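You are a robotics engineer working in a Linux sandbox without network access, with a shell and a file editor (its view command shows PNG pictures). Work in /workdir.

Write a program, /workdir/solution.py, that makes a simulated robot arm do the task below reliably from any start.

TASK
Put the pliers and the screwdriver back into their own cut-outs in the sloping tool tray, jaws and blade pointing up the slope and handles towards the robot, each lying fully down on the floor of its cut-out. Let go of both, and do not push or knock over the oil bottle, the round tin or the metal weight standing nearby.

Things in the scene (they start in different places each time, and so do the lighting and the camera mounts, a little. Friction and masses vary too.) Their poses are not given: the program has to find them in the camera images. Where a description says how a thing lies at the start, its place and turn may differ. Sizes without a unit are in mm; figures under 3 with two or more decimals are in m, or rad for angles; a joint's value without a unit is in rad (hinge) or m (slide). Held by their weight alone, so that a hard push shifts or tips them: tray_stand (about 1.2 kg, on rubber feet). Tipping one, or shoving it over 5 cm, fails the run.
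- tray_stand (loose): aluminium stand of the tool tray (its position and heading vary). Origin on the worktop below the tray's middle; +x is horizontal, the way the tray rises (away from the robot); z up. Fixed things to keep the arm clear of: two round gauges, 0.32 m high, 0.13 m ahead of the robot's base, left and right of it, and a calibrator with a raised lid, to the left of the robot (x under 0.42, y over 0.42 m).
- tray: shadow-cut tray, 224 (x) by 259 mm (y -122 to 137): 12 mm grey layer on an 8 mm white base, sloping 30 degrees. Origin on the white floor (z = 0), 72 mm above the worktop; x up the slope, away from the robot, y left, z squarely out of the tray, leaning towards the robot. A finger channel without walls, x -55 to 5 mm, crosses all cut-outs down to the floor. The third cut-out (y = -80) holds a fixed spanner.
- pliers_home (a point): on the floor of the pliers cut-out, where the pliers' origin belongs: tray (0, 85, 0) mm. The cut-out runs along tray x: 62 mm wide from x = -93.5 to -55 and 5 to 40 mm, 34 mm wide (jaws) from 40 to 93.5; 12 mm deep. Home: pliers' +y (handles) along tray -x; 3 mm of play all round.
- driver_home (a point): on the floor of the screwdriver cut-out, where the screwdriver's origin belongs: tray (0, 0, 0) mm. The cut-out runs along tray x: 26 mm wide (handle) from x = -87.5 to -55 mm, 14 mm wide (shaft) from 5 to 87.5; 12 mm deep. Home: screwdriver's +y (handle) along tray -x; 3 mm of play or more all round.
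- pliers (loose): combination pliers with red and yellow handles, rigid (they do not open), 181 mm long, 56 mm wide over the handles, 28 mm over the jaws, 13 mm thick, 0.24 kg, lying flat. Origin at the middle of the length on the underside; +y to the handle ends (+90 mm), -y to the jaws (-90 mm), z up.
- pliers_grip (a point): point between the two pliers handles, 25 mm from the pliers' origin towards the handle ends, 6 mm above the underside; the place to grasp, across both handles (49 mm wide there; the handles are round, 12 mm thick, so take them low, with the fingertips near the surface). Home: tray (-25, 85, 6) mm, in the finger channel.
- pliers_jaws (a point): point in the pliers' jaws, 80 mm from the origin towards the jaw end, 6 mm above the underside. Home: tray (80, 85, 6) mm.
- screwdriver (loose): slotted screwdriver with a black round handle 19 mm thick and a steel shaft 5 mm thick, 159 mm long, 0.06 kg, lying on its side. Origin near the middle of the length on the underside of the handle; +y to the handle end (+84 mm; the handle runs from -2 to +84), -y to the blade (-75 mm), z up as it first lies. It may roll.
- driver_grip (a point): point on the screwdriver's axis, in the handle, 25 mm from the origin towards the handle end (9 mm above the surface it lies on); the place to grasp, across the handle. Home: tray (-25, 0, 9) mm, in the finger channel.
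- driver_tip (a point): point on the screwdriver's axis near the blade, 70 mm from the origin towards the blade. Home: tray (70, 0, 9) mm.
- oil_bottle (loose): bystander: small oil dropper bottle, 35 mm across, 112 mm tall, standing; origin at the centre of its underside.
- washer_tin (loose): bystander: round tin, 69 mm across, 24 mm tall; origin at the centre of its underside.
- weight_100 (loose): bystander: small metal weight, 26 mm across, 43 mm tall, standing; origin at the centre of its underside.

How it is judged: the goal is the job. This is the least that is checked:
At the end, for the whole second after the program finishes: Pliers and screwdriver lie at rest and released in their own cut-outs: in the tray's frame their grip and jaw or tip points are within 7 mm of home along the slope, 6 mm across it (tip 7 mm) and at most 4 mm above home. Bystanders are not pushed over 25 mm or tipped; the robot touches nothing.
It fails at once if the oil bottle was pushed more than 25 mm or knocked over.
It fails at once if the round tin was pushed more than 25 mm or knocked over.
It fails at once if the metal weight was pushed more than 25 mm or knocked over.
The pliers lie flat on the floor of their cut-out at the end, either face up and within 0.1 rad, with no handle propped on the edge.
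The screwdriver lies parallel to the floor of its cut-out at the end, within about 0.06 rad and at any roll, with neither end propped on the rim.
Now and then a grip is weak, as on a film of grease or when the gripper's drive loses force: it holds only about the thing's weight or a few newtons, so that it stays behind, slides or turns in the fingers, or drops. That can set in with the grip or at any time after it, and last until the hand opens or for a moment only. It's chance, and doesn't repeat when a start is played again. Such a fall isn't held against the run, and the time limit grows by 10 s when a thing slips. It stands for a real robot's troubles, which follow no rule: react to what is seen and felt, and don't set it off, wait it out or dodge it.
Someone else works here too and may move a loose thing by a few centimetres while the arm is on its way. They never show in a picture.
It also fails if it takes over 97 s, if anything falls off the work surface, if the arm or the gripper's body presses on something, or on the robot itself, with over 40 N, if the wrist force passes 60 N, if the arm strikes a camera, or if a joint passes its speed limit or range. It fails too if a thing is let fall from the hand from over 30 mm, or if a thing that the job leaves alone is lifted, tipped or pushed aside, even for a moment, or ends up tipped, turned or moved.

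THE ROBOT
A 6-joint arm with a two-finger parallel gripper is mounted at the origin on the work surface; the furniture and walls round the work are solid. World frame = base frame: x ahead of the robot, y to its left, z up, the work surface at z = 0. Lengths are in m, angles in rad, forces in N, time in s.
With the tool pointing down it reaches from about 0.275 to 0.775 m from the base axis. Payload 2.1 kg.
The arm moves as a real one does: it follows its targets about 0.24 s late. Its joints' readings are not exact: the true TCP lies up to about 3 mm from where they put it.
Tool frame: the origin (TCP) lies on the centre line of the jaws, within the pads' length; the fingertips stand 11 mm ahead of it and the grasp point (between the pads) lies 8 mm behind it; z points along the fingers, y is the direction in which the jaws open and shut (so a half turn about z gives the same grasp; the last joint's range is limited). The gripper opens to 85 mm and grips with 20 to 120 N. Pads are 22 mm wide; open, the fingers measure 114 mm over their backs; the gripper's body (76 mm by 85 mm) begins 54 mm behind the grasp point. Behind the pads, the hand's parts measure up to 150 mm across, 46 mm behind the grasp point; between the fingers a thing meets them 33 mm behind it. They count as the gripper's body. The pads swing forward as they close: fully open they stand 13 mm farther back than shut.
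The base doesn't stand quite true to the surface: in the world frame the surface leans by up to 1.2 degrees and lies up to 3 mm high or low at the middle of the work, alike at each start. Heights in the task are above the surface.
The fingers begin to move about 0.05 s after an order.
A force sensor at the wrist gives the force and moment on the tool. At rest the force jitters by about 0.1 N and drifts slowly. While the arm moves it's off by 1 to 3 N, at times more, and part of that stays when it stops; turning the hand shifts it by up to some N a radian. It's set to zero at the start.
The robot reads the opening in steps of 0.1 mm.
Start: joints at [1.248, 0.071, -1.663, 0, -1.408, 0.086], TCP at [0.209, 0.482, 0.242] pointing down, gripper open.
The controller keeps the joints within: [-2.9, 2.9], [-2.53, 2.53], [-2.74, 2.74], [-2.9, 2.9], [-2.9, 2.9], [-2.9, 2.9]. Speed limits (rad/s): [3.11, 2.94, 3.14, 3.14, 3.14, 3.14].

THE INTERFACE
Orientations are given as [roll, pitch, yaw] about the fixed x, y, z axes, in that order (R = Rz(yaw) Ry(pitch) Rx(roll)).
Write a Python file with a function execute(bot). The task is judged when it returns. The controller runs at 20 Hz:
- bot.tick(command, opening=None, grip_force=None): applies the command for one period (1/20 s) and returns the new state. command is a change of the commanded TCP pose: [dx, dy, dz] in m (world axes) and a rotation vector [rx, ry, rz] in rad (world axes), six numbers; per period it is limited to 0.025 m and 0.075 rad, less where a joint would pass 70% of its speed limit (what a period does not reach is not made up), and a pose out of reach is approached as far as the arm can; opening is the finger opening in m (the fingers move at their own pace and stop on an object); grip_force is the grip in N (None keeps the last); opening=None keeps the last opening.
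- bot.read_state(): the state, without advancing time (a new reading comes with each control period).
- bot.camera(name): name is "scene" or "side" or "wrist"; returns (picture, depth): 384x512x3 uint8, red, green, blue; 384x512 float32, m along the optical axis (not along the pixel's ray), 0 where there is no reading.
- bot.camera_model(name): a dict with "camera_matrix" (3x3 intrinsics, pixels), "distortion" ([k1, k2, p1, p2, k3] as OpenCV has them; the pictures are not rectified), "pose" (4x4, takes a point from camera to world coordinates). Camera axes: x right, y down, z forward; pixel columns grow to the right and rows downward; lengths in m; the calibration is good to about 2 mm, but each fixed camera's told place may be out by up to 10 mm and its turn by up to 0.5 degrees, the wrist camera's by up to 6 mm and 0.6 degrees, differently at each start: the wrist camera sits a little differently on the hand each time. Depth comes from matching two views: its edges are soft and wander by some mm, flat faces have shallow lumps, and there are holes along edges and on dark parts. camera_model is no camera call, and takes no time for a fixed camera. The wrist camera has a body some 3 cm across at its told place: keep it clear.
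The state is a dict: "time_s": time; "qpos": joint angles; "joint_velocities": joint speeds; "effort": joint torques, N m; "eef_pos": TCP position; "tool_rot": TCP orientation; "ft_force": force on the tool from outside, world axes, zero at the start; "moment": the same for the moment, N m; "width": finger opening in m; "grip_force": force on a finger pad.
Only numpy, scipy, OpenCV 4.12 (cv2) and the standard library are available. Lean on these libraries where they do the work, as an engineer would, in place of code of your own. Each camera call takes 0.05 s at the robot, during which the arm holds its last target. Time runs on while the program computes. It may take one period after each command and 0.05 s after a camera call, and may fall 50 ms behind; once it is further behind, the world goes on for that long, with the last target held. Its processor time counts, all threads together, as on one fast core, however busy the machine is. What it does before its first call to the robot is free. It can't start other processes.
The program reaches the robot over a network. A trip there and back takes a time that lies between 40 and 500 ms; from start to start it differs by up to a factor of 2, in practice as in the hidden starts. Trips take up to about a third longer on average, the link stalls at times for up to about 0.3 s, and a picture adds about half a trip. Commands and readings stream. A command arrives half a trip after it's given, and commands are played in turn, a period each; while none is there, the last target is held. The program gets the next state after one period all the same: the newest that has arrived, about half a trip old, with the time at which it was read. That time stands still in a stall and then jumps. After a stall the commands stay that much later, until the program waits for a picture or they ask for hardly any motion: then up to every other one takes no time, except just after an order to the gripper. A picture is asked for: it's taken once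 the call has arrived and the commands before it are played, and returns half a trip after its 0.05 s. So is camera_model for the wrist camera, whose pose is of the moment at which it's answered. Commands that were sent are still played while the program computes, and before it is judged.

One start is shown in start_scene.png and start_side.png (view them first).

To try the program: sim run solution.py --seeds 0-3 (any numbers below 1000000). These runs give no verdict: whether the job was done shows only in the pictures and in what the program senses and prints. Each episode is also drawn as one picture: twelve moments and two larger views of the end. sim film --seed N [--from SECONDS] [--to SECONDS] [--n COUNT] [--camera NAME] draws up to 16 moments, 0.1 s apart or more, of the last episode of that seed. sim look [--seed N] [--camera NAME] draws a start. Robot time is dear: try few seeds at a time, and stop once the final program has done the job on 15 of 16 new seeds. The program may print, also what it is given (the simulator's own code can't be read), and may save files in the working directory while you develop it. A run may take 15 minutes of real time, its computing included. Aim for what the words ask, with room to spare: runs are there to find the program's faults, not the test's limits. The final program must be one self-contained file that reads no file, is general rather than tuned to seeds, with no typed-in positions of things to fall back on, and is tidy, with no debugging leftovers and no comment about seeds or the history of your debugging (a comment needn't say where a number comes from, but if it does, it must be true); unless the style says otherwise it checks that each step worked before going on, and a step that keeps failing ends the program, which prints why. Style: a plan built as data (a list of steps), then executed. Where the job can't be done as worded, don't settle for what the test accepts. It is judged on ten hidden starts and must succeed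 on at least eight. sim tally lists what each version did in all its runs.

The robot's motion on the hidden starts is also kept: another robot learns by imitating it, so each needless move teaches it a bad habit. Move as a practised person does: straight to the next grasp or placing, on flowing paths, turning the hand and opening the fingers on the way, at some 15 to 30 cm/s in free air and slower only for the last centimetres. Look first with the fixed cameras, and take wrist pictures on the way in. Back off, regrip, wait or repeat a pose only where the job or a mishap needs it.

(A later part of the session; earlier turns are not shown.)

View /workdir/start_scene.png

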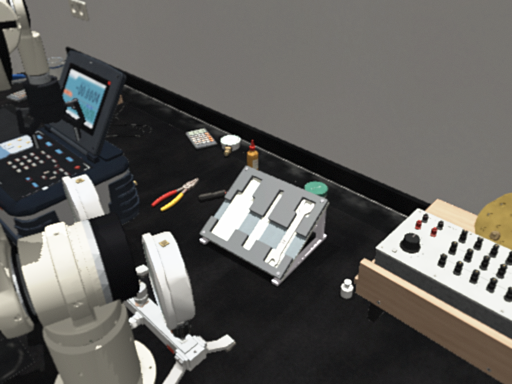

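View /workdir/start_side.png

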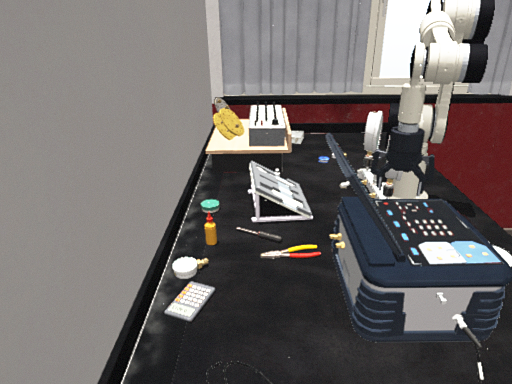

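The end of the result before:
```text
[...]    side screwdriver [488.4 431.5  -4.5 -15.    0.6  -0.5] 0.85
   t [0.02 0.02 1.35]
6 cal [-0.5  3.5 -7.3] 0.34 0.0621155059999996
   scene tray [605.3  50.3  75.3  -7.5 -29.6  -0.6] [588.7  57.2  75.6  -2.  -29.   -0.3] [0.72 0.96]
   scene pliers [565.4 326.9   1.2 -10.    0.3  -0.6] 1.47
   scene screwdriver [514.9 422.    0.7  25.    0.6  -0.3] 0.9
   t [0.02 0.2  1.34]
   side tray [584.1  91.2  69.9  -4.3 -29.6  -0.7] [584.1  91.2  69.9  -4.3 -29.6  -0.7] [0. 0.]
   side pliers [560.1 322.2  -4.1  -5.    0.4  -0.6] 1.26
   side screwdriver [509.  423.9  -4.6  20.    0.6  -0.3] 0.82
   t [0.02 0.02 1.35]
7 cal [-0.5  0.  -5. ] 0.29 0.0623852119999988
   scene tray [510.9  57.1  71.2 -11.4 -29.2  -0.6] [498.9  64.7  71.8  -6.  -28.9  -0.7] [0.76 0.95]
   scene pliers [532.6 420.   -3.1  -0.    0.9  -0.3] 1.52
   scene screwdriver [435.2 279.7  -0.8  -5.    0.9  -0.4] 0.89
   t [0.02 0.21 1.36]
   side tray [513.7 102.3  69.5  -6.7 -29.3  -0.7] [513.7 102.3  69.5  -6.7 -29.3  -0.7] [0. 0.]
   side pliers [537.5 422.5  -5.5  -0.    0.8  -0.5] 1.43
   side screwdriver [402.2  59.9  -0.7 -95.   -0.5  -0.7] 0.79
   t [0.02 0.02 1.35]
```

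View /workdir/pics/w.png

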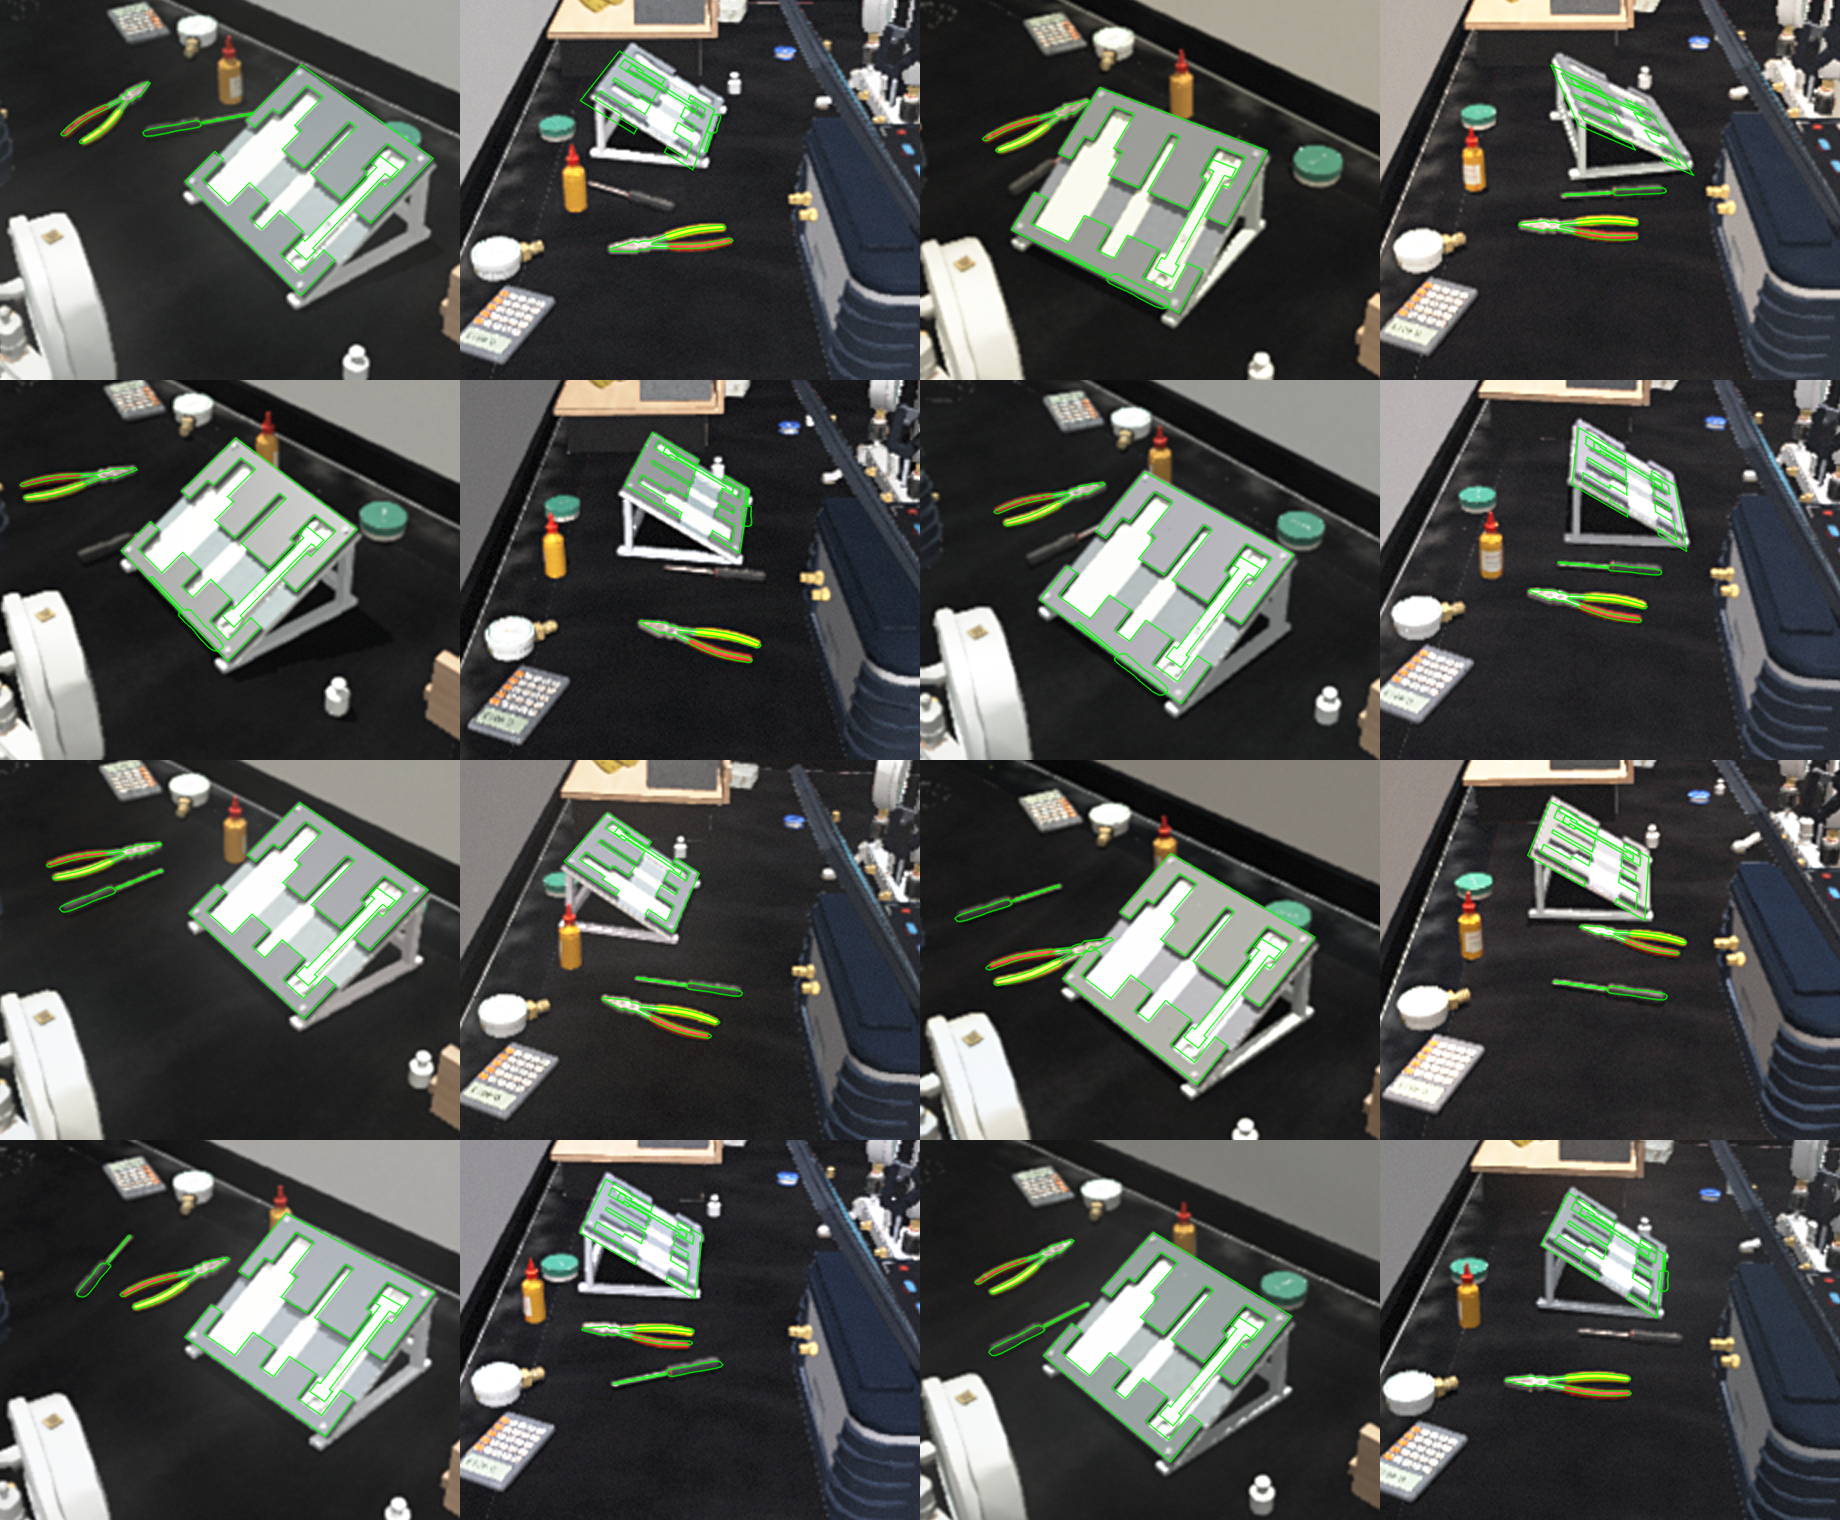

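```bash
cd /workdir; cat > p2.py <<'E'


# ------------------------------------------------------------------------ room for the arm

def box_distance(points, centre, half_size):
    """Signed distance from points to a box that is square to their frame."""
    beyond = np.abs(points - centre) - half_size
    return norm(np.maximum(beyond, 0), axis=-1) + np.minimum(beyond.max(axis=-1), 0)


FIXTURES = (                                                # frame and half size of a box
    (pose(0.197, 0.565, 0.105), (0.16, 0.19, 0.105)),                       # calibrator
    (pose(0.326, 0.565, 0.292, pitch=34 * DEG), (0.016, 0.143, 0.115)),     # its lid
    (pose(0.13, 0.06, 0.165), (0.045, 0.215, 0.165)))                       # the gauges


def arm_balls(hand):
    """Centres and radii of balls that fill forearm, wrist and hand, and the elbow's bend."""
    upper, fore, shoulder_z, side = 0.3464, 0.5053, 0.291, 0.0087
    wrist = apply(hand, [0, 0, 0.3122])
    motor_axis = np.cross([0, 0, 1], wrist) / norm(wrist[:2])
    for _ in range(4):
        fore_end = wrist + 0.054 * motor_axis
        turn = np.arctan2(fore_end[1], fore_end[0]) - np.arcsin(side / norm(fore_end[:2]))
        base = pose(z=shoulder_z, yaw=turn) @ pose(y=side)
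        out, _, up = apply(inv(base), fore_end)
        span = np.hypot(out, up)
        rise = np.arctan2(up, out) + np.arccos(np.clip((upper ** 2 + span ** 2 - fore ** 2) / (2 * upper * span), -1, 1))
        elbow = apply(base, [upper * np.cos(rise), 0, upper * np.sin(rise)])
        forward = (fore_end - elbow) / fore
        motor_axis = np.cross(hand[:3, 2], forward)
        motor_axis /= norm(motor_axis)
    balls = [(fore_end - back * forward, 0.047) for back in np.linspace(0, 0.4, 11)]
    balls += [(fore_end + along * motor_axis - back * forward, 0.047)
              for along, back in ((0.06, 0), (0.03, 0), (-0.05, 0), (0.045, 0.05), (0.03, 0.1))]
    balls += [(apply(hand, [0, 0, z]), 0.047) for z in np.linspace(0.08, 0.28, 6)]
    balls += [(apply(hand, [0, y, z]), 0.025) for y in (-0.05, 0.05) for z in (0.015, 0.05, 0.085)]
    balls += [(apply(hand, [0.082, 0, 0.131]), 0.025)]
    bend = np.arccos(np.clip((span ** 2 - upper ** 2 - fore ** 2) / (2 * upper * fore), -1, 1))
    return np.array([centre for centre, _ in balls]), np.array([radius for _, radius in balls]), bend


def arm_clearance(hand):
    centres, radii, _ = arm_balls(hand)
    return min((box_distance(apply(inv(frame), centres), 0, half) - radii).min() for frame, half in FIXTURES)
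E
cat > t2.py <<'E'
exec(open('p1.py').read()+open('p2.py').read())
import pickle
log,pics=pickle.load(open('ex1.pkl','rb'))
for n,(a,b,c,s) in pics.items():
    if 'wrist' in n: h=hand_pose(s);print(n,round(arm_clearance(h)*1e3),round(arm_balls(h)[2],3),s['qpos'][2])
for z in (.13,.12,.11,.10,.08): print('crash',z,round(arm_clearance(pose(.5,.33+.07*(.18-z)/.11,z))*1e3))
for need in (.008,.02):
 for yaw in (-.4,0,.4):
  print('yaw',yaw,need)
  for x in (.58,.54,.50,.47,.44,.41):
    r=[]
    for y in (.50,.47,.44,.40,.36,.32,.28):
        for l in range(0,40):
            if min(arm_clearance(pose(x,y,z,yaw,l*DEG)) for z in (.012,.05,.09))>need:break
        r.append(l)
    print(x,r)
E
OMP_NUM_THREADS=1 python t2.py
```

```text
start_wrist -2 1.664 -1.6637483660665924
high_wrist 63 1.508 -1.5080070484320884
pl_wrist 51 1.087 -1.0866663546648008
sd_wrist 26 1.514 -1.513979138607219
tp_wrist -24 2.547 -2.546950902039401
ts_wrist 88 2.323 -2.323291857914859
th_wrist 75 2.491 -2.4908053017387157
crash 0.13 19
crash 0.12 10
crash 0.11 1
crash 0.1 -7
crash 0.08 -23
yaw -0.4 0.008
0.58 [11, 7, 2, 0, 0, 0, 0]
0.54 [17, 12, 8, 7, 3, 0, 0]
0.5 [22, 17, 15, 13, 9, 4, 0]
0.47 [25, 21, 21, 17, 13, 9, 3]
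0.44 [30, 26, 25, 21, 17, 13, 4]
0.41 [34, 32, 30, 26, 21, 17, 2]
yaw 0 0.008
0.58 [16, 9, 3, 0, 0, 0, 0]
0.54 [23, 17, 10, 7, 3, 0, 0]
0.5 [31, 24, 17, 14, 10, 5, 0]
0.47 [37, 29, 23, 20, 15, 10, 5]
0.44 [39, 36, 28, 25, 21, 16, 10]
0.41 [39, 39, 35, 31, 26, 21, 15]
yaw 0.4 0.008
0.58 [27, 18, 4, 0, 0, 0, 0]
0.54 [35, 29, 21, 8, 5, 0, 0]
0.5 [39, 39, 36, 19, 15, 9, 0]
0.47 [39, 39, 39, 32, 23, 17, 8]
0.44 [39, 39, 39, 39, 29, 26, 16]
0.41 [39, 39, 39, 39, 38, 34, 26]
yaw -0.4 0.02
0.58 [15, 10, 5, 3, 0, 0, 0]
0.54 [20, 15, 11, 9, 5, 1, 0]
0.5 [26, 20, 18, 15, 11, 6, 2]
0.47 [30, 25, 23, 20, 15, 11, 6]
0.44 [33, 29, 28, 24, 20, 15, 9]
0.41 [39, 39, 39, 28, 24, 19, 12]
yaw 0 0.02
0.58 [20, 14, 6, 3, 0, 0, 0]
0.54 [28, 22, 14, 10, 6, 1, 0]
0.5 [36, 29, 22, 17, 14, 8, 3]
0.47 [39, 35, 28, 22, 19, 14, 8]
0.44 [39, 39, 34, 28, 24, 19, 13]
0.41 [39, 39, 39, 34, 30, 25, 19]
yaw 0.4 0.02
0.58 [34, 26, 16, 3, 0, 0, 0]
0.54 [39, 36, 30, 12, 9, 2, 0]
0.5 [39, 39, 39, 29, 19, 12, 4]
0.47 [39, 39, 39, 39, 26, 22, 12]
0.44 [39, 39, 39, 39, 34, 31, 22]
0.41 [39, 39, 39, 39, 39, 39, 31]
```

```bash
cd /workdir; python - <<'E'
s=open('p1.py').read()
s=s.replace('''from scipy.spatial.transform import Rotation
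''','''from scipy import fft
from scipy.interpolate import BSpline
from scipy.optimize import least_squares
from scipy.spatial.transform import Rotation
''').replace('''from dataclasses import dataclass
''','''from dataclasses import dataclass
from itertools import product
''')
a=s.index('def pose(');b=s.index('def raised')
s=s[:a]+'''def frames_of(vectors):
    """Frames from rows of (x, y, z, yaw, pitch, roll)."""
    frames = np.tile(np.eye(4), (len(vectors), 1, 1))
    frames[:, :3, :3] = Rotation.from_euler("ZYX", vectors[:, 3:]).as_matrix()
    frames[:, :3, 3] = vectors[:, :3]
    return frames


def vector_of(frame):
    return np.r_[frame[:3, 3], Rotation.from_matrix(frame[:3, :3]).as_euler("ZYX")]


def pose(x=0.0, y=0.0, z=0.0, yaw=0.0, pitch=0.0, roll=0.0):
    return frames_of(np.array([[x, y, z, yaw, pitch, roll]], float))[0]


def apply(frame, points):
    return np.asarray(points) @ frame[:3, :3].T + frame[:3, 3]


def apply_each(frames, points):
    """The same points, carried by each of several frames."""
    return np.asarray(points) @ frames[:, :3, :3].transpose(0, 2, 1) + frames[:, None, :3, 3]


def shifted(frame, offset):
    return pose(*offset) @ frame


def box_distance(points, half_size):
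    """Signed distance from points to a box about their origin."""
    beyond = np.abs(points) - half_size
    return norm(np.maximum(beyond, 0), axis=-1) + np.minimum(beyond.max(axis=-1), 0)


'''+s[s.index('def upright'):]
s=s.replace('''    SEARCH_CELL = 2.5 * MM
    SEARCH_YAWS = np.arange(-180, 180, 5) * DEG

    def __init__(self, draw, half_size, rim):
        self.half_size, self.rim = half_size, rim
''','''    SEARCH_CELL = 3 * MM
    SEARCH_SIZE = 256

    def __init__(self, draw, half_size, rim, most_turn):
        self.half_size, self.rim = half_size, rim
        self.yaws = np.arange(-most_turn, most_turn + DEG, 5 * DEG)
''')
s=s.replace('''        self.templates = self.make_templates(np.float32(height > 0), paint, steel)
''','''        self.templates = self.make_templates(np.float32(height > 0), paint, steel)
        plan = np.argwhere(height[::8, ::8] > 0)[:, ::-1] * 8 * self.CELL - half_size
        self.body = np.column_stack([plan, np.full(len(plan), rim)])
''')
a=s.index('        centre, half = len(weights)');b=s.index('    def read(')
s=s[:a]+'''        centre, size = len(weights) // 2, self.SEARCH_SIZE
        templates = []
        for yaw in self.yaws:
            warp = cv2.getRotationMatrix2D((centre, centre), -yaw / DEG, scale)
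            warp[:, 2] += size // 2 - centre
            turned = cv2.warpAffine(weights, warp, (size, size)).transpose(2, 0, 1)
            templates.append(fft.rfft2(fft.ifftshift(turned, axes=(1, 2))).conj())
        return templates

'''+s[b:]
s=s.replace('"""Weights on the cues (solid, painted, bright), for every yaw of the search."""','"""Spectra of the weights on the cues (solid, painted, bright), one for each yaw."""')
s=s.replace('150 * MM, rim=12 * MM)','150 * MM, rim=12 * MM, most_turn=15 * DEG)').replace('rim=8 * MM), home_y=85 * MM,\n             ','rim=8 * MM, most_turn=np.pi),\n              home_y=85 * MM,').replace('rim=10 * MM), home_y=0.0,\n             ','rim=10 * MM, most_turn=np.pi),\n              home_y=0.0,')
a=s.index('    cell = shape.SEARCH_CELL');b=s.index('Fit = named')
s=s[:a]+'''    cell, size = shape.SEARCH_CELL, shape.SEARCH_SIZE
    x, y = np.meshgrid(*[np.float32((np.arange(size) - size // 2) * cell)] * 2)
    plane = cv2.transform(np.dstack([x, y, np.full_like(x, shape.rim)]), (inv(view.camera) @ base)[:3])
    solid = np.float32(solid * view.valid)
    cues = sample(cv2.merge([solid, solid * view.paint, solid * view.bright]), *view.lens.project(plane))
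    spectrum = fft.rfft2(cues.transpose(2, 0, 1))
    within = np.uint8(np.maximum(np.abs(x), np.abs(y)) <= reach)
    matches = []
    for yaw, template in zip(shape.yaws, shape.templates):
        if abs(yaw) < turn + DEG:
            _, score, _, (column, row) = cv2.minMaxLoc(fft.irfft2((spectrum * template).sum(axis=0)), within)
            matches.append((score, x[row, column], y[row, column], yaw))
    score, x, y, yaw = max(matches)
    return base @ pose(x, y, yaw=yaw), score


'''+s[b:]
a=s.index('    body = np.argwhere');b=s.index('    in_sight =')
s=s[:a]+'''    columns, rows = view.lens.project(apply(inv(view.camera) @ frame, shape.body))
'''+s[b:]
s=s[:s.index('def sketch_tool')]+'''def sketch_tools(view, table, tray):
    """Rough frames of the tools on the worktop, from a fixed camera, with their scores."""
    height = view.in_frame(table)[..., 2]
    beneath_tray = pose(*tray[:2, 3], yaw=vector_of(tray)[3]) @ pose(y=7.5 * MM)
    solid = np.maximum(np.clip((height - 3 * MM) / (5 * MM), 0, 1), view.bright)
    solid *= (height < 30 * MM) & in_work_area(view.points)
    solid *= (np.abs(view.in_frame(beneath_tray)[..., :2]) > (0.125, 0.14)).any(axis=2)
    found = {}
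    for tool in TOOLS:
        frame, score = search(tool.shape, view, solid, table @ pose(0.52, 0.25), 0.28, np.pi)
        found[tool] = frame, score / tool.full_score
        if score > 0.5 * tool.full_score:
            solid *= tool.shape.read(tool.shape.distance, view.in_frame(frame)) > 8 * MM
    return found


def sketch_bottle(view, table):
    """Where the oil bottle stands: the only orange thing well above the worktop."""
    height = view.in_frame(table)[..., 2]
    body = view.smooth & (view.paint > 0.9) & (height > 30 * MM) & (height < 80 * MM)
    body &= in_work_area(view.points) & (view.points[..., 0] > 0.45) & (view.points[..., 1] < 0.42)
    if body.sum() < 15:
        return None
    face = np.median(view.points[body], axis=0)[:2]
    away = face - view.camera[:2, 3]
    return face + 12 * MM * away / norm(away)


def above_supports(view, table, tray):
    """Mask of what stands out from the worktop and, if its frame is given, from the tray."""
    solid = view.in_frame(table)[..., 2] > 3 * MM
    if tray is not None:
        local = view.in_frame(tray)
        gap = np.minimum(TRAY.read(TRAY.distance, local), TRAY.read(TRAY.distance, view.cut(tray, TRAY.top)))
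        surface = np.where(gap < 2.5 * MM, TRAY.top, 0)
        solid &= ((local[..., 2] > surface + 3 * MM)
                  | (np.abs(local[..., 0]) > 0.12) | (np.abs(local[..., 1] - 7.5 * MM) > 0.138))
    return solid


def find_tool(tool, view, solid, base, reach, turn):
    """Fit a tool that lies on or near the xy plane of `base`."""
    height = view.in_frame(base)[..., 2]
    frame, _ = search(tool.shape, view, solid & (np.abs(height - 10 * MM) < 20 * MM), base, reach, turn)
    return refine(tool.shape, view, solid, frame, free_roll=not tool.round)


def is_good(fit):
    return fit.agreement > 0.75 and fit.coverage > 0.3
'''
s=s.replace('''    def blank_hand(''','''    def cut(self, frame, height):
        """Where each pixel's ray cuts a plane of the given height in `frame`."""
        camera = np.float32(inv(frame) @ self.camera)
        rays = cv2.transform(self.lens.rays, camera[:3, :3])
        return camera[:3, 3] + rays * ((height - camera[2, 3]) / np.minimum(rays[..., 2:], -0.05))

    def blank_hand(''')
a=s.index('    local = view.in_frame(frame)\n    eye');b=s.index('    index = np.flatnonzero')
s=s[:a]+'''    outline = view.cut(frame, shape.rim)
    chosen = (view.valid & (shape.read(shape.distance, outline) < 12 * MM)
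              & (view.in_frame(frame)[..., 2] < shape.top + 12 * MM))
'''+s[b:]
s=s.replace('''    rolls: tuple         # sideways leans of the hand that its handle allows
    force: float
''','''    round: bool          # may be taken and laid down at any roll
    force: float
    full_score: float    # of a clear match in a fixed camera
''').replace('rolls=(0.0,), force=100.0)','round=False, force=100.0, full_score=1.4)').replace('rolls=(0.0, -10 * DEG, 10 * DEG, -18 * DEG, 18 * DEG), force=60.0)','round=True, force=60.0, full_score=0.85)')
open('p1.py','w').write(s)
E
cat > t1.py <<'E'
from p1 import *
import pickle,time
def show(view,items):
    im=cv2.resize(view.picture[...,::-1],None,fx=2,fy=2,interpolation=cv2.INTER_CUBIC)
    for shape,T in items:
        for c in cv2.findContours(np.uint8(shape.height>0),cv2.RETR_LIST,cv2.CHAIN_APPROX_NONE)[0]:
            p=c[:,0]*shape.CELL-shape.half_size;u,v=view.lens.project(apply(inv(view.camera)@T,np.c_[p,np.full(len(p),shape.rim)]))
            cv2.polylines(im,[np.int32(np.c_[u*2+.5,v*2+.5]*16)],True,(0,255,0),1,cv2.LINE_AA,4)
    return im
def f(T): v=vector_of(T);return np.round(np.r_[v[:3]*1e3,v[3:]/DEG],1)
np.set_printoptions(suppress=True,linewidth=200)
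if __name__=='__main__':
  for k in range(8):
    d=pickle.load(open(f'data/cap{k}.pkl','rb'));print(k)
    for n in ['scene','side']:
        v=View(*d[n][:2],Lens(d[n][2]),d[n][2]['pose']);tab=find_table(v,np.eye(4))
        if n=='scene': tray=find_tray(v,sketch_tray(v,tab)).frame
        t2=time.process_time()
        print('  ',n,*[(f(T@pose(-.025))[[0,1,3]],round(s,2)) for T,s in sketch_tools(v,tab,tray).values()],sketch_bottle(v,tab),round(time.process_time()-t2,2))
        P=v.points[v.smooth];P=P[(P[:,2]>.2)&(P[:,2]<.34)&(P[:,0]>.085)&(P[:,0]<.22)&(P[:,1]>.09)&(P[:,1]<.32)]
        if k<2:print(np.percentile(P,[1,99],axis=0))
  log,pics=pickle.load(open('ex1.pkl','rb'))
  rgb,dep,m,s=pics['start_wrist'];lens=Lens(m);mount,_=calibrate_wrist(rgb,lens,inv(hand_pose(s))@m['pose'],s['width'])
  o=[];tab=np.eye(4)
  for n in ['high','pl','sd','tp','ts','th']:
    t=time.process_time()
    rgb,dep,m,s=pics[n+'_wrist'];h=hand_pose(s);v=View(rgb,dep,lens,h@mount);v.blank_hand(h,s['width']);tab=find_table(v,tab);t1=time.process_time()
    r=find_tray(v,pose(.51,.08,.072,.1,-.52));print(n,'table',f(tab),(tab@pose(.5,.35))[2,3],'\n   tray',f(r.frame),np.round(r[1:],2));it=[(TRAY,r.frame)];t2=time.process_time()
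    so=above_supports(v,tab,None)
    for tool,g in zip(TOOLS,[pose(.53,.43),pose(.47,.33)]):
        r=find_tool(tool,v,so,tab@g,.08,.6);print('  ',tool.name,f(r.frame),f(inv(tab)@r.frame)[[2,4,5]],np.round(r[1:],2));it.append((tool.shape,r.frame))
    print('   t',np.round([t1-t,t2-t1,time.process_time()-t2],2));o.append(show(v,it))
  cv2.imwrite('pics/w.png',cv2.resize(np.vstack([np.hstack(o[:3]),np.hstack(o[3:])]),None,fx=.66,fy=.66,interpolation=cv2.INTER_AREA))
E
OMP_NUM_THREADS=1 python t1.py
```

View /workdir/pics/w.png

```text
0
   scene (array([504.6, 404.7,  10. ]), 1.06) (array([573.5, 292.5, -30. ]), 1.0) [0.68063053 0.30370201] 0.12
[[0.09049878 0.11577648 0.27959137]
 [0.13994957 0.1936761  0.33332016]]
   side (array([504.7, 414.5,  15. ]), 0.96) (array([576.2, 301.4, -30. ]), 0.87) [0.68321062 0.31299625] 0.12
[[0.13243097 0.24802491 0.20022798]
 [0.15651746 0.26520816 0.20994206]]
1
   scene (array([525.1, 399.2,  -5. ]), 1.01) (array([717.5, 429.3,  60. ]), 0.69) [0.72352719 0.26927832] 0.12
[[0.09489286 0.11602209 0.26469043]
 [0.14239436 0.19555522 0.32365947]]
   side (array([522.2, 402.2,  -5. ]), 0.94) (array([465.2, 301.8,   5. ]), 0.92) [0.72286103 0.26734279] 0.12
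[[0.13331528 0.24542994 0.20001084]
 [0.14829246 0.26252722 0.20983637]]
2
   scene (array([482.4, 473.6, -25. ]), 0.98) (array([ 768.4,  528.5, -125. ]), 0.62) [0.73432243 0.27219541] 0.12
   side (array([500.3, 473.5, -25. ]), 1.03) (array([459.8, 298.4, -15. ]), 0.85) [0.75381853 0.27619834] 0.12
3
   scene (array([516.3, 410.2, -10. ]), 1.01) (array([468.1, 309.1,  -5. ]), 0.67) [0.69677861 0.3295424 ] 0.12
   side (array([517. , 403.6, -15. ]), 0.96) (array([480.2, 300.3,  -5. ]), 0.91) [0.69299841 0.32233731] 0.12
4
   scene (array([520.6, 444.6, -20. ]), 0.99) (array([477.5, 362.4, -10. ]), 1.03) [0.69038066 0.30027721] 0.12
   side (array([535.4, 438.5, -20. ]), 1.01) (array([489.3, 359.3, -10. ]), 0.87) [0.70799563 0.29636973] 0.13
5
   scene (array([445.5, 285.5, -20. ]), 0.85) (array([486.9, 433.4, -15. ]), 1.07) [0.73186923 0.30996385] 0.13
   side (array([449.4, 281.6, -25. ]), 0.92) (array([489.9, 430.5, -15. ]), 0.98) [0.73125164 0.30898422] 0.14
6
   scene (array([564.4, 326.4, -10. ]), 1.05) (array([515.4, 422.5,  25. ]), 1.05) [0.76567338 0.27855355] 0.13
   side (array([561.1, 321.2,  -5. ]), 0.89) (array([511.5, 424.4,  20. ]), 0.96) [0.75707229 0.27306099] 0.13
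7
   scene (array([531.1, 421. ,  -0. ]), 1.07) (array([432.2, 282.2,  -5. ]), 1.02) [0.72723869 0.24924732] 0.13
   side (array([537., 424.,  -0.]), 1.02) (array([444.4, 287.3, -10. ]), 0.82) [0.73629458 0.25498107] 0.13
high table [ 0.   0.   2.  -0.   0.9 -0.3] -0.007624065494430493 
   tray [480.9 100.2  67.    9.9 -29.   -0.2] [0.99 0.46]
   pliers [550.4 398.2  -9.3  -4.4   1.2  -0.5] [-0.6  0.4 -0.1] [0.99 1.  ]
   screwdriver [494.3 302.8  -7.7   5.7   0.9  -0.2] [-0.4 -0.   0. ] [1. 1.]
   t [0.01 0.06 0.12]
pl table [ 0.   0.   2.7 -0.   0.9 -0.4] -0.007622669417935729 
   tray [454.3 221.   40.5   8.8  -4.2 -92. ] [0.36 0.52]
   pliers [548.8 397.7  -9.3  -4.5   1.2  -0.9] [-0.5  0.4 -0.4] [0.97 0.99]
   screwdriver [492.8 302.5  -7.6   6.1   0.9  -0.3] [-0.4  0.   0. ] [0.98 0.76]
   t [0.01 0.11 0.11]
sd table [ 0.   0.   2.2 -0.   0.8 -0.4] -0.006973464237438757 
   tray [480.6  99.8  67.7  10.  -29.2  -0.3] [0.98 0.19]
   pliers [550.  397.5  -8.4  -4.4   1.1  -0.7] [-0.4  0.3 -0.3] [1.   0.91]
   screwdriver [493.9 302.3  -6.8   5.8   0.5  -0.3] [-0.2 -0.3  0. ] [1.   0.98]
   t [0.01 0.06 0.09]
tp table [ 0.1  0.   3.4 -0.   0.9 -0.2] -0.005917000364017166 
   tray [483.  100.   67.8  10.  -29.   -0. ] [1.   0.78]
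   pliers [551.3 398.9  -7.6  -4.    1.2  -0.2] [-0.6  0.3  0.1] [0.98 1.  ]
   screwdriver [496.6 303.4  -6.2   6.1   1.1  -0.1] [-0.5  0.2 -0. ] [0.99 1.  ]
   t [0.01 0.04 0.08]
ts table [ 0.1  0.   3.8 -0.   0.9 -0.3] -0.006262306050732665 
   tray [483.1  99.4  68.1   9.8 -29.   -0.1] [1.   0.77]
   pliers [519.5 359.6  -6.1  39.8   3.4 -16.2] [  0.6   2.5 -16.6] [0.3  0.58]
   screwdriver [501.4 375.2   6.    7.1  12.8   0.2] [12.4 11.8  0.3] [0.77 0.04]
   t [0.01 0.04 0.07]
th table [ 0.1  0.   4.5 -0.   1.  -0.3] -0.005661043971674149 
   tray [483.4 100.6  68.6  10.  -29.   -0.2] [0.99 0.96]
   pliers [551.2 398.6  -7.7  -4.6   1.2  -0.1] [-0.9  0.3  0.3] [0.94 1.  ]
   screwdriver [478.5 381.1  -4.5  -5.3  -4.1  -0.2] [ 1.  -5.   0.2] [0.33 0.83]
   t [0.01 0.04 0.08]
```

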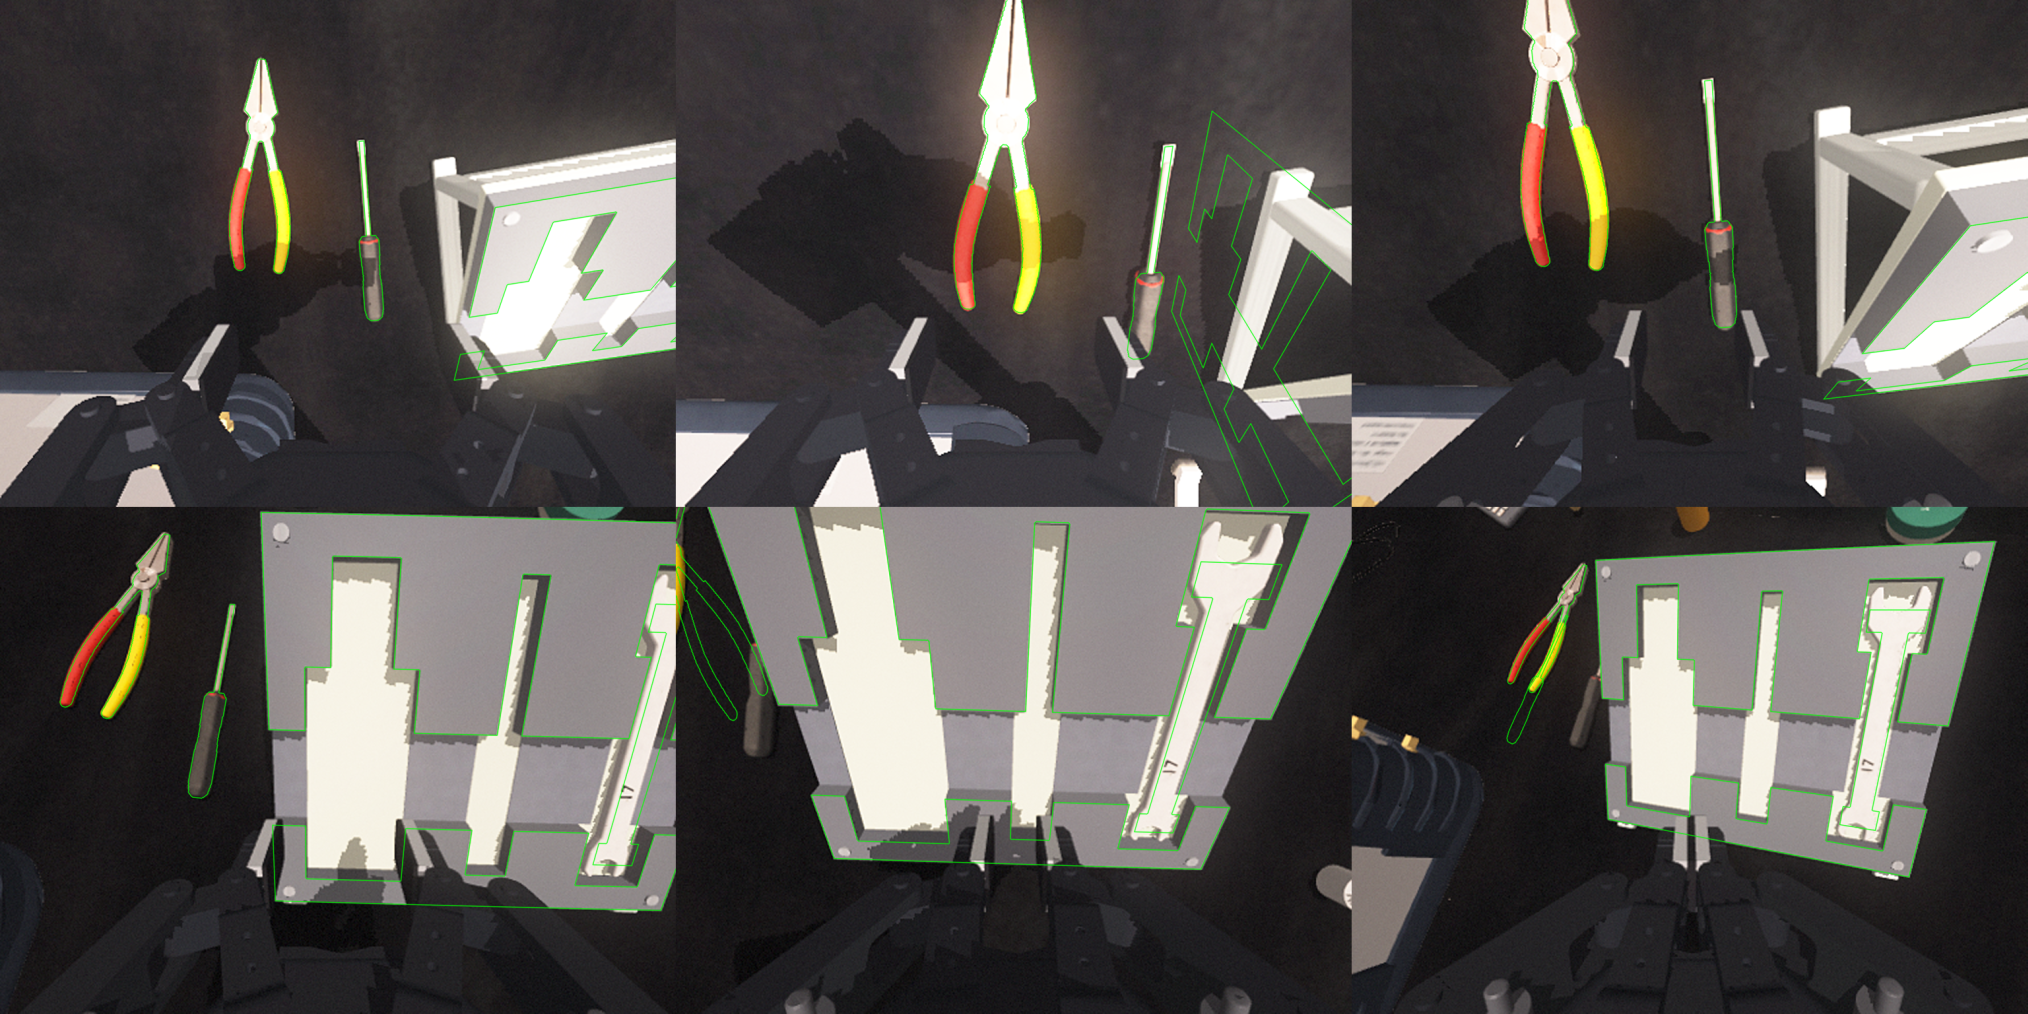

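```bash
cd /workdir; cat > p2.py <<'E'


# ------------------------------------------------------------------------------- planning

Block = namedtuple("Block", "frame half_size rounding")     # a box with rounded edges

FIXTURES = (
    Block(pose(0.197, 0.565, 0.09), (0.13, 0.16, 0.09), 0.03),                      # calibrator
    Block(pose(0.326, 0.565, 0.292, pitch=34 * DEG), (0.016, 0.143, 0.115), 0.0),   # its lid
    Block(pose(0.13, 0.19, 0.125), (0.0, 0.0, 0.125), 0.08),                        # left gauge
    Block(pose(0.13, -0.075, 0.125), (0.0, 0.0, 0.125), 0.08))                      # right gauge

MOST_ELBOW_BEND = 2.66
LEAST_ELBOW_BEND = 0.35


def tray_block(tray):
    return Block(tray @ pose(y=7.5 * MM, z=-0.048), (0.112, 0.13, 0.06), 0.0)


def bottle_block(place):
    return Block(pose(*place, 0.047), (0.0, 0.0, 0.047), 0.018)


def arm_balls(hands):
    """For each hand frame, the centres of 47 mm balls that fill forearm and wrist, and the elbow's bend."""
    upper, fore, shoulder_z, shoulder_y, wrist_y, flange = 0.3464, 0.5053, 0.291, 0.0087, 0.054, 0.3122
    up = np.array([0.0, 0, 1])
    wrist = hands[:, :3, 3] + flange * hands[:, :3, 2]
    motor = np.cross(up, wrist)
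    for _ in range(4):
        motor /= norm(motor, axis=1, keepdims=True)
        fore_end = wrist + wrist_y * motor
        turn = np.arctan2(fore_end[:, 1], fore_end[:, 0]) - np.arcsin(shoulder_y / norm(fore_end[:, :2], axis=1))
        out = np.column_stack([np.cos(turn), np.sin(turn), 0 * turn])
        shoulder = shoulder_z * up + shoulder_y * np.cross(up, out)
        span = norm(fore_end - shoulder, axis=1)
        rise = (np.arcsin((fore_end[:, 2] - shoulder_z) / span)
                + np.arccos(np.clip((upper ** 2 + span ** 2 - fore ** 2) / (2 * upper * span), -1, 1)))[:, None]
        forward = (fore_end - shoulder - upper * (np.cos(rise) * out + np.sin(rise) * up)) / fore
        motor = np.cross(hands[:, :3, 2], forward)
    motor /= norm(motor, axis=1, keepdims=True)
    spots = [(0, back) for back in np.linspace(0, 0.4, 11)]
    spots += [(0.06, 0), (0.03, 0), (-0.05, 0), (0.045, 0.05), (0.03, 0.1)]
    centres = np.stack([fore_end + aside * motor - back * forward for aside, back in spots], axis=1)
    return centres, np.arccos(np.clip((span ** 2 - upper ** 2 - fore ** 2) / (2 * upper * fore), -1, 1))


def hand_balls(width, held=None):
    """Balls (x, y, z, radius) that fill the hand, its camera and the points it holds."""
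    balls = [(0, 0, z, 0.047) for z in np.linspace(0.095, 0.275, 6)] + [(0.082, 0, 0.131, 0.02)]
    for side in (-1, 1):
        balls += [(0, side * (width / 2 + 0.002), z, 0.013) for z in (0.003, 0.02)]
        balls += [(0, side * (width / 2 + 0.012), 0.05, 0.022), (0, side * 0.05, 0.085, 0.022)]
    if held is not None:
        balls += [(*point, 0.008) for point in held]
    return np.array(balls)


def clearances(hands, balls, blocks):
    """Room between the robot and each block, for each hand frame; last, the elbow's room to move."""
    arm, bend = arm_balls(hands)
    centres = np.concatenate([arm, apply_each(hands, balls[:, :3])], axis=1)
    radii = np.r_[np.full(arm.shape[1], 0.047), balls[:, 3]]
    room = [(box_distance(apply(inv(block.frame), centres), block.half_size) - radii).min(axis=1) - block.rounding
            for block in blocks]
    return np.column_stack(room + [0.03 + 0.3 * np.minimum(MOST_ELBOW_BEND - bend, bend - LEAST_ELBOW_BEND)])


def hand_room(hands, width, cloud):
    """Room between the hand, drawn as boxes, and a cloud of points, for each hand frame."""
    if not len(cloud):
        return np.full(len(hands), 1.0)
    half, tip = width / 2, -tip_reach(width)
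    boxes = (((0, half, tip), (0.011, half + 0.008, tip + 0.015)),
             ((0, half, tip + 0.015), (0.012, half + 0.015, tip + 0.04)),
             ((0, 0, tip + 0.038), (0.02, half + 0.033, 0.07)),
             ((0, 0, 0.06), (0.015, max(0.068, half + 0.033), 0.115)),
             ((0, 0, 0.058), (0.038, 0.043, 0.16)))
    local = np.float32(apply_each(inv(hands), cloud))
    room = norm(local - np.float32([0.082, 0, 0.131]), axis=2).min(axis=1) - 0.025
    local[..., :2] = np.abs(local[..., :2])
    for low, high in np.float32(boxes):
        low[0] = -high[0]
        room = np.minimum(room, box_distance(local - (low + high) / 2, (high - low) / 2).min(axis=1))
    return room


def pad_corners(width):
    return np.array(list(product((-PAD_HALF, PAD_HALF), (-width / 2 - 7 * MM, width / 2 + 7 * MM),
                                 (-tip_reach(width),))))


def grip_frame(tool, grip_x, lean, roll, opening):
    """The hand's frame in the tool's, with the fingertips just clear of the surface it lies on."""
    frame = pose(grip_x, 0, tool.axis_z, roll=roll) @ pose(pitch=lean)
    lowest = apply(frame, np.vstack([pad_corners(tool.width), pad_corners(opening)]))[:, 2].min()
    return frame @ pose(z=(tool.tip_gap - lowest) / frame[2, 2])


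def plan_path(start, goal, leave, arrive, balls, blocks, margins):
    """A smooth path of pose vectors that leaves and arrives along the given offsets.

    Its two middle control points give way only as far as the blocks' margins ask.
    """
    leave, arrive = np.r_[leave, 0, 0, 0], np.r_[arrive, 0, 0, 0]
    first = [start, start + 0.4 * leave, start + leave] if leave.any() else [start]
    last = [goal + arrive, goal + 0.4 * arrive, goal] if arrive.any() else [goal]
    middle = np.linspace(first[-1], last[0], 4)[1:3]
    knots = np.r_[0, 0, np.linspace(0, 1, len(first) + len(last) + 1), 1, 1]

    def path(detour, count):
        bent = middle.copy()
        bent[:, [0, 1, 2, 4]] += detour.reshape(2, 4) * (1, 1, 1, 4)
        return BSpline(knots, np.vstack([first, bent, last]), 2)(np.linspace(0, 1, count))

    def room(vectors):
        return clearances(frames_of(vectors), balls, blocks)

    probes = path(np.zeros(8), 30)[:, :3]
    ends = [room(end[None]) + 0.3 * norm(probes - end[:3], axis=1, keepdims=True) for end in (start, goal)]
    wanted = np.minimum(np.r_[margins, 0.03], np.minimum(*ends))

    def shortfall(detour):
        return np.maximum(wanted - room(path(detour, 30)), 0).ravel()

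    detour = np.zeros(8)
    if shortfall(detour).max() > 2 * MM:
        detour = least_squares(lambda d: np.r_[shortfall(d), 0.06 * d], np.tile([0, -0.05, 0.03, 0], 2),
                               x_scale=0.05, ftol=0.02, xtol=0.02, max_nfev=12).x
    return path(detour, 200), shortfall(detour).max()


def straight_down(start, goal, normal):
    """A path that lines up with the goal first and comes in along `normal`."""
    height = (start - goal)[:3] @ normal
    above = [goal + np.r_[share * height * normal, 0, 0, 0] for share in (0.75, 0.45)]
    return BSpline([0, 0, 0, 0.5, 1, 1, 1], np.array([start, *above, goal]), 2)(np.linspace(0, 1, 120))


# --------------------------------------------------------------------------------- motion

PERIOD = 0.05
FREE_SPEED = 0.27
CREEP_SPEED = 0.04
ACCELERATION = 0.7
TURN_LENGTH = 0.22       # a turn of one radian counts as a move of this length


def timed(path, speed, creep):
    """The path, sampled once a period; it slows for bends, and for the last `creep` metres."""
    scaled = path * (1, 1, 1, TURN_LENGTH, TURN_LENGTH, TURN_LENGTH)
    distance = np.r_[0, np.cumsum(norm(np.diff(scaled, axis=0), axis=1))]
    if distance[-1] < 0.1 * MM:
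        return path[-1:]
    along, step = np.linspace(0, distance[-1], 150, retstep=True)
    even = np.column_stack([np.interp(along, distance, column) for column in path.T])
    bend = norm(np.gradient(np.gradient(even[:, :3], step, axis=0), step, axis=0), axis=1)
    limit = np.minimum(speed, np.sqrt(1.5 * ACCELERATION / (bend + 1e-6)))
    limit[along > along[-1] - creep] = CREEP_SPEED
    limit[[0, -1]] = 0
    speeds = np.sqrt(limit ** 2 + 2 * ACCELERATION * np.abs(along[:, None] - along)).min(axis=1)
    times = np.r_[0, np.cumsum(2 * step / (speeds[1:] + speeds[:-1]))]
    ticks = np.linspace(0, times[-1], int(np.ceil(times[-1] / PERIOD)) + 1)[1:]
    return np.column_stack([np.interp(ticks, times, column) for column in even.T])


def target_of(hand):
    """The hand's pose vector, its yaw counted from the way the arm points."""
    vector = vector_of(hand)
    outward = np.arctan2(vector[1], vector[0])
    vector[3] = outward + (vector[3] - outward + np.pi) % (2 * np.pi) - np.pi
    return vector


class Arm:
    """The robot, driven by pose vectors of the hand."""

    def __init__(self, bot):
        self.bot = bot
        self.state = bot.read_state()
        self.target = target_of(hand_pose(self.state))

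    @property
    def frame(self):
        return pose(*self.target)

    @property
    def force(self):
        return np.asarray(self.state["ft_force"])

    def tick(self, target=None, **gripper):
        target = self.target if target is None else target
        turn = Rotation.from_euler("ZYX", target[3:]) * Rotation.from_euler("ZYX", self.target[3:]).inv()
        self.state = self.bot.tick(np.r_[target[:3] - self.target[:3], turn.as_rotvec()], **gripper)
        self.target = target

    def follow(self, path, speed=FREE_SPEED, creep=0.0, watch=None):
        """Run along a path; `watch` is called every period and may raise."""
        for target in timed(path, speed, creep):
            self.tick(target)
            if watch:
                watch()

    def lag(self):
        miss = target_of(hand_pose(self.state)) - self.target
        return norm(miss[:3]) + TURN_LENGTH * norm(miss[3:])

    def arrive(self, within, watch=None):
        """Let the arm catch up.  If it stays short, take the place it reached as the target."""
        for _ in range(30):
            if self.lag() < within:
                return
            self.tick()
            if watch:
                watch()
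        if norm(self.force) < 8:
            self.target = target_of(hand_pose(self.state))
E
sed -i 's/    force: float$/    force: float\n    tip_gap: float       # between the fingertips and the surface it lies on/; s/force=100.0,/force=100.0, tip_gap=1 * MM,/; s/force=60.0,/force=60.0, tip_gap=2 * MM,/' p1.py
cat > e2.py <<'E'

import pickle
def f(T): v=vector_of(T);return np.round(np.r_[v[:3]*1e3,v[3:]/DEG],1)
np.set_printoptions(suppress=True,linewidth=200)
def execute(bot):
    arm=Arm(bot);pics=[]
    rgb,dep=bot.camera('wrist');m=bot.camera_model('wrist');lens=Lens(m);mount,_=calibrate_wrist(rgb,lens,inv(hand_pose(arm.state))@m['pose'],arm.state['width'])
    def look():
        arm.arrive(2*MM);rgb,dep=bot.camera('wrist');s=bot.read_state();h=hand_pose(s);v=View(rgb,dep,lens,h@mount);v.blank_hand(h,s['width']);v.hand=h;pics.append((rgb,dep,m,mount,s));pickle.dump(pics,open('/workdir/e2.pkl','wb'));return v
    def line(T,**k): arm.follow(np.linspace(arm.target,target_of(T),20),**k)
    def wait(n,**k):
        for i in range(n): arm.tick(**k)
    blocks=list(FIXTURES)+[tray_block(pose(.483,.1,.068,.17,-.51))]
    p,sh=plan_path(arm.target,target_of(pose(.59,.33,.09)),[0,0,0],[0,0,0],hand_balls(.085),blocks,[.025]*5);print('short',sh)
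    arm.tick(opening=.053);arm.follow(p);v=look();tab=find_table(v,np.eye(4))
    z0=(tab@pose(.59,.33))[2,3];print('table',z0)
    # fingertip touch beside the pliers' jaws
    line(pose(.62,.32,z0+tip_reach(.053)+.008));wait(15);F0=arm.force.copy()
    for i in range(30):
        arm.tick(arm.target-[0,0,.0005,0,0,0]);wait(8);d=arm.force-F0
        print('  gap cmd %.1f meas %.1f'%((arm.target[2]-z0-tip_reach(.053))*1e3,(arm.state['eef_pos'][2]-z0-tip_reach(.053))*1e3),np.round(d,1),arm.state['width']) if abs(d[2])>.7 else None
        if d[2]>10:break
    line(shifted(arm.frame,[0,0,.05]))
    T=tab@pose(.55,.398,yaw=-.08)
    for gx,lean,force in [(-25,12,100),(-25,22,100),(-39,12,100),(-39,22,100),(-39,22,40),(-32,28,100)]:
        arm.tick(opening=.072);G=grip_frame(PLIERS,gx*MM,lean*DEG,0,.072)
        line(shifted(T@G,[0,0,.07]));v=look();tab=find_table(v,tab);r=find_tool(PLIERS,v,above_supports(v,tab,None),T,.04,.3);T=tab@pose(*vector_of(inv(tab)@r.frame)*[1,1,0,1,0,0])
        print(gx,lean,force,'at',f(T),np.round(r[1:],2),'room',np.round(clearances((T@G)[None],hand_balls(.072),blocks)*1e3))
        F0=arm.force.copy();arm.follow(straight_down(arm.target,target_of(T@G),T[:3,2]),.15,.012);wait(4);wait(14,opening=0.,grip_force=force);print('   closed',arm.state['width'],arm.state['grip_force'],np.round(arm.force-F0,1))
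        line(shifted(T@G,[0,0,.07]));v=look();r=find_tool(PLIERS,v,v.in_frame(tab)[...,2]>.01,v.hand@inv(G),.02,.2)
        print('   moved in hand',f(G@inv(v.hand)@r.frame),np.round(r[1:],2),arm.state['width'],np.round(arm.force-F0,1),np.round(arm.state['moment'],2))
        line(shifted(T@G,[0,0,.001]),speed=.1,creep=.015);wait(6);wait(8,opening=.072)
E
cat p1.py p2.py e2.py > ex.py; sim run ex.py --seeds 1-1
```

```text
seed 1: ran (53.76 s, 0.38 s of it while the program computed)
  peaks (forces smoothed over 0.04 s; joint_speed as a share of its limit): {'wrist_N': 45.65, 'joint_speed': 0.22}
  printed:
    short 0.001956659739886478
    table -0.008386981107203767
      gap cmd 3.0 meas 3.7 [-1.  -0.3  4.4] 0.052976
      gap cmd 2.5 meas 3.7 [-2.7 -0.4  9.7] 0.052976
      gap cmd 2.0 meas 3.6 [-4.1 -0.5 14.1] 0.052976
    -25 12 100 at [548.8 398.   -8.4  -4.4   0.8  -0.4] [0.97 1.  ] room [[142.  28. 147. 275.  77. 274.]]
       closed 0.047599999999999996 100.09380727016833 [-2.3 -4.4 17.1]
       moved in hand [-0.9  0.  -3.4 -0.1  1.  -0. ] [0.96 0.85] 0.047264 [-0.3  0.1 -2.9] [-0.01 -0.21 -0.  ]
    -25 22 100 at [548.7 398.5  -8.2  -4.5   0.8  -0.5] [0.97 1.  ] room [[159.  62. 144. 277.  73. 210.]]
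       closed 0.046704 99.20407298837745 [-0.3 -3.4 12.2]
       moved in hand [-1.1  0.1 -2.6 -0.1  0.2 -0.1] [0.95 0.83] 0.04648 [-0.   0.  -2.8] [-0.03 -0.4  -0.01]
    -39 12 100 at [549.1 399.   -8.1  -4.6   0.8  -0.4] [0.98 0.99] room [[128.  15. 147. 274.  81. 288.]]
       closed 0.050512 101.44492676695336 [-3.1 -3.8 13.8]
       moved in hand [-0.6 -0.1 -3.  -0.2  0.5  0. ] [0.97 0.86] 0.050288 [ 0.3  0.1 -2.9] [-0.02 -0.16 -0.01]
    -39 22 100 at [548.4 399.3  -8.2  -4.8   0.8  -0.5] [0.98 0.97] room [[144.  56. 144. 276.  78. 227.]]
       closed 0.049951999999999996 101.25347354263795 [ 0.7 -2.6 12.9]
       moved in hand [-0.6 -0.  -2.8 -0.   0.5  0.1] [0.96 0.85] 0.04984 [ 0.1 -0.1 -2.8] [-0.02 -0.35 -0.  ]
    -39 22 40 at [548.7 399.5  -7.9  -4.8   0.8  -0.5] [0.98 0.94] room [[145.  56. 144. 276.  78. 227.]]
       closed 0.054208 7.269501285732076 [0.8 0.2 1.8]
       moved in hand [-76.9 -21.9 -38.5  -3.7  -0.7  40.8] [0.16 0.65] 0.0 [-0.1  0.3  0. ] [-0.02 -0.24 -0.01]
    -32 28 100 at [525.3 403.   -7.8  -3.5   0.8  -0.5] [0.25 0.8 ] room [[130.  61. 141. 277.  81. 204.]]
       closed 0.003584 13.202174435245979 [-3.7  7.5 31.8]
       moved in hand [-44.5  21.8 -32.  -14.5  -0.6  37. ] [0.14 0.71] 0.0 [0.1 0.4 2.5] [-0.02 -0.3   0.  ]
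seed 1 drawn, picture: /workdir/pics/film_11_1.png
1 run
```

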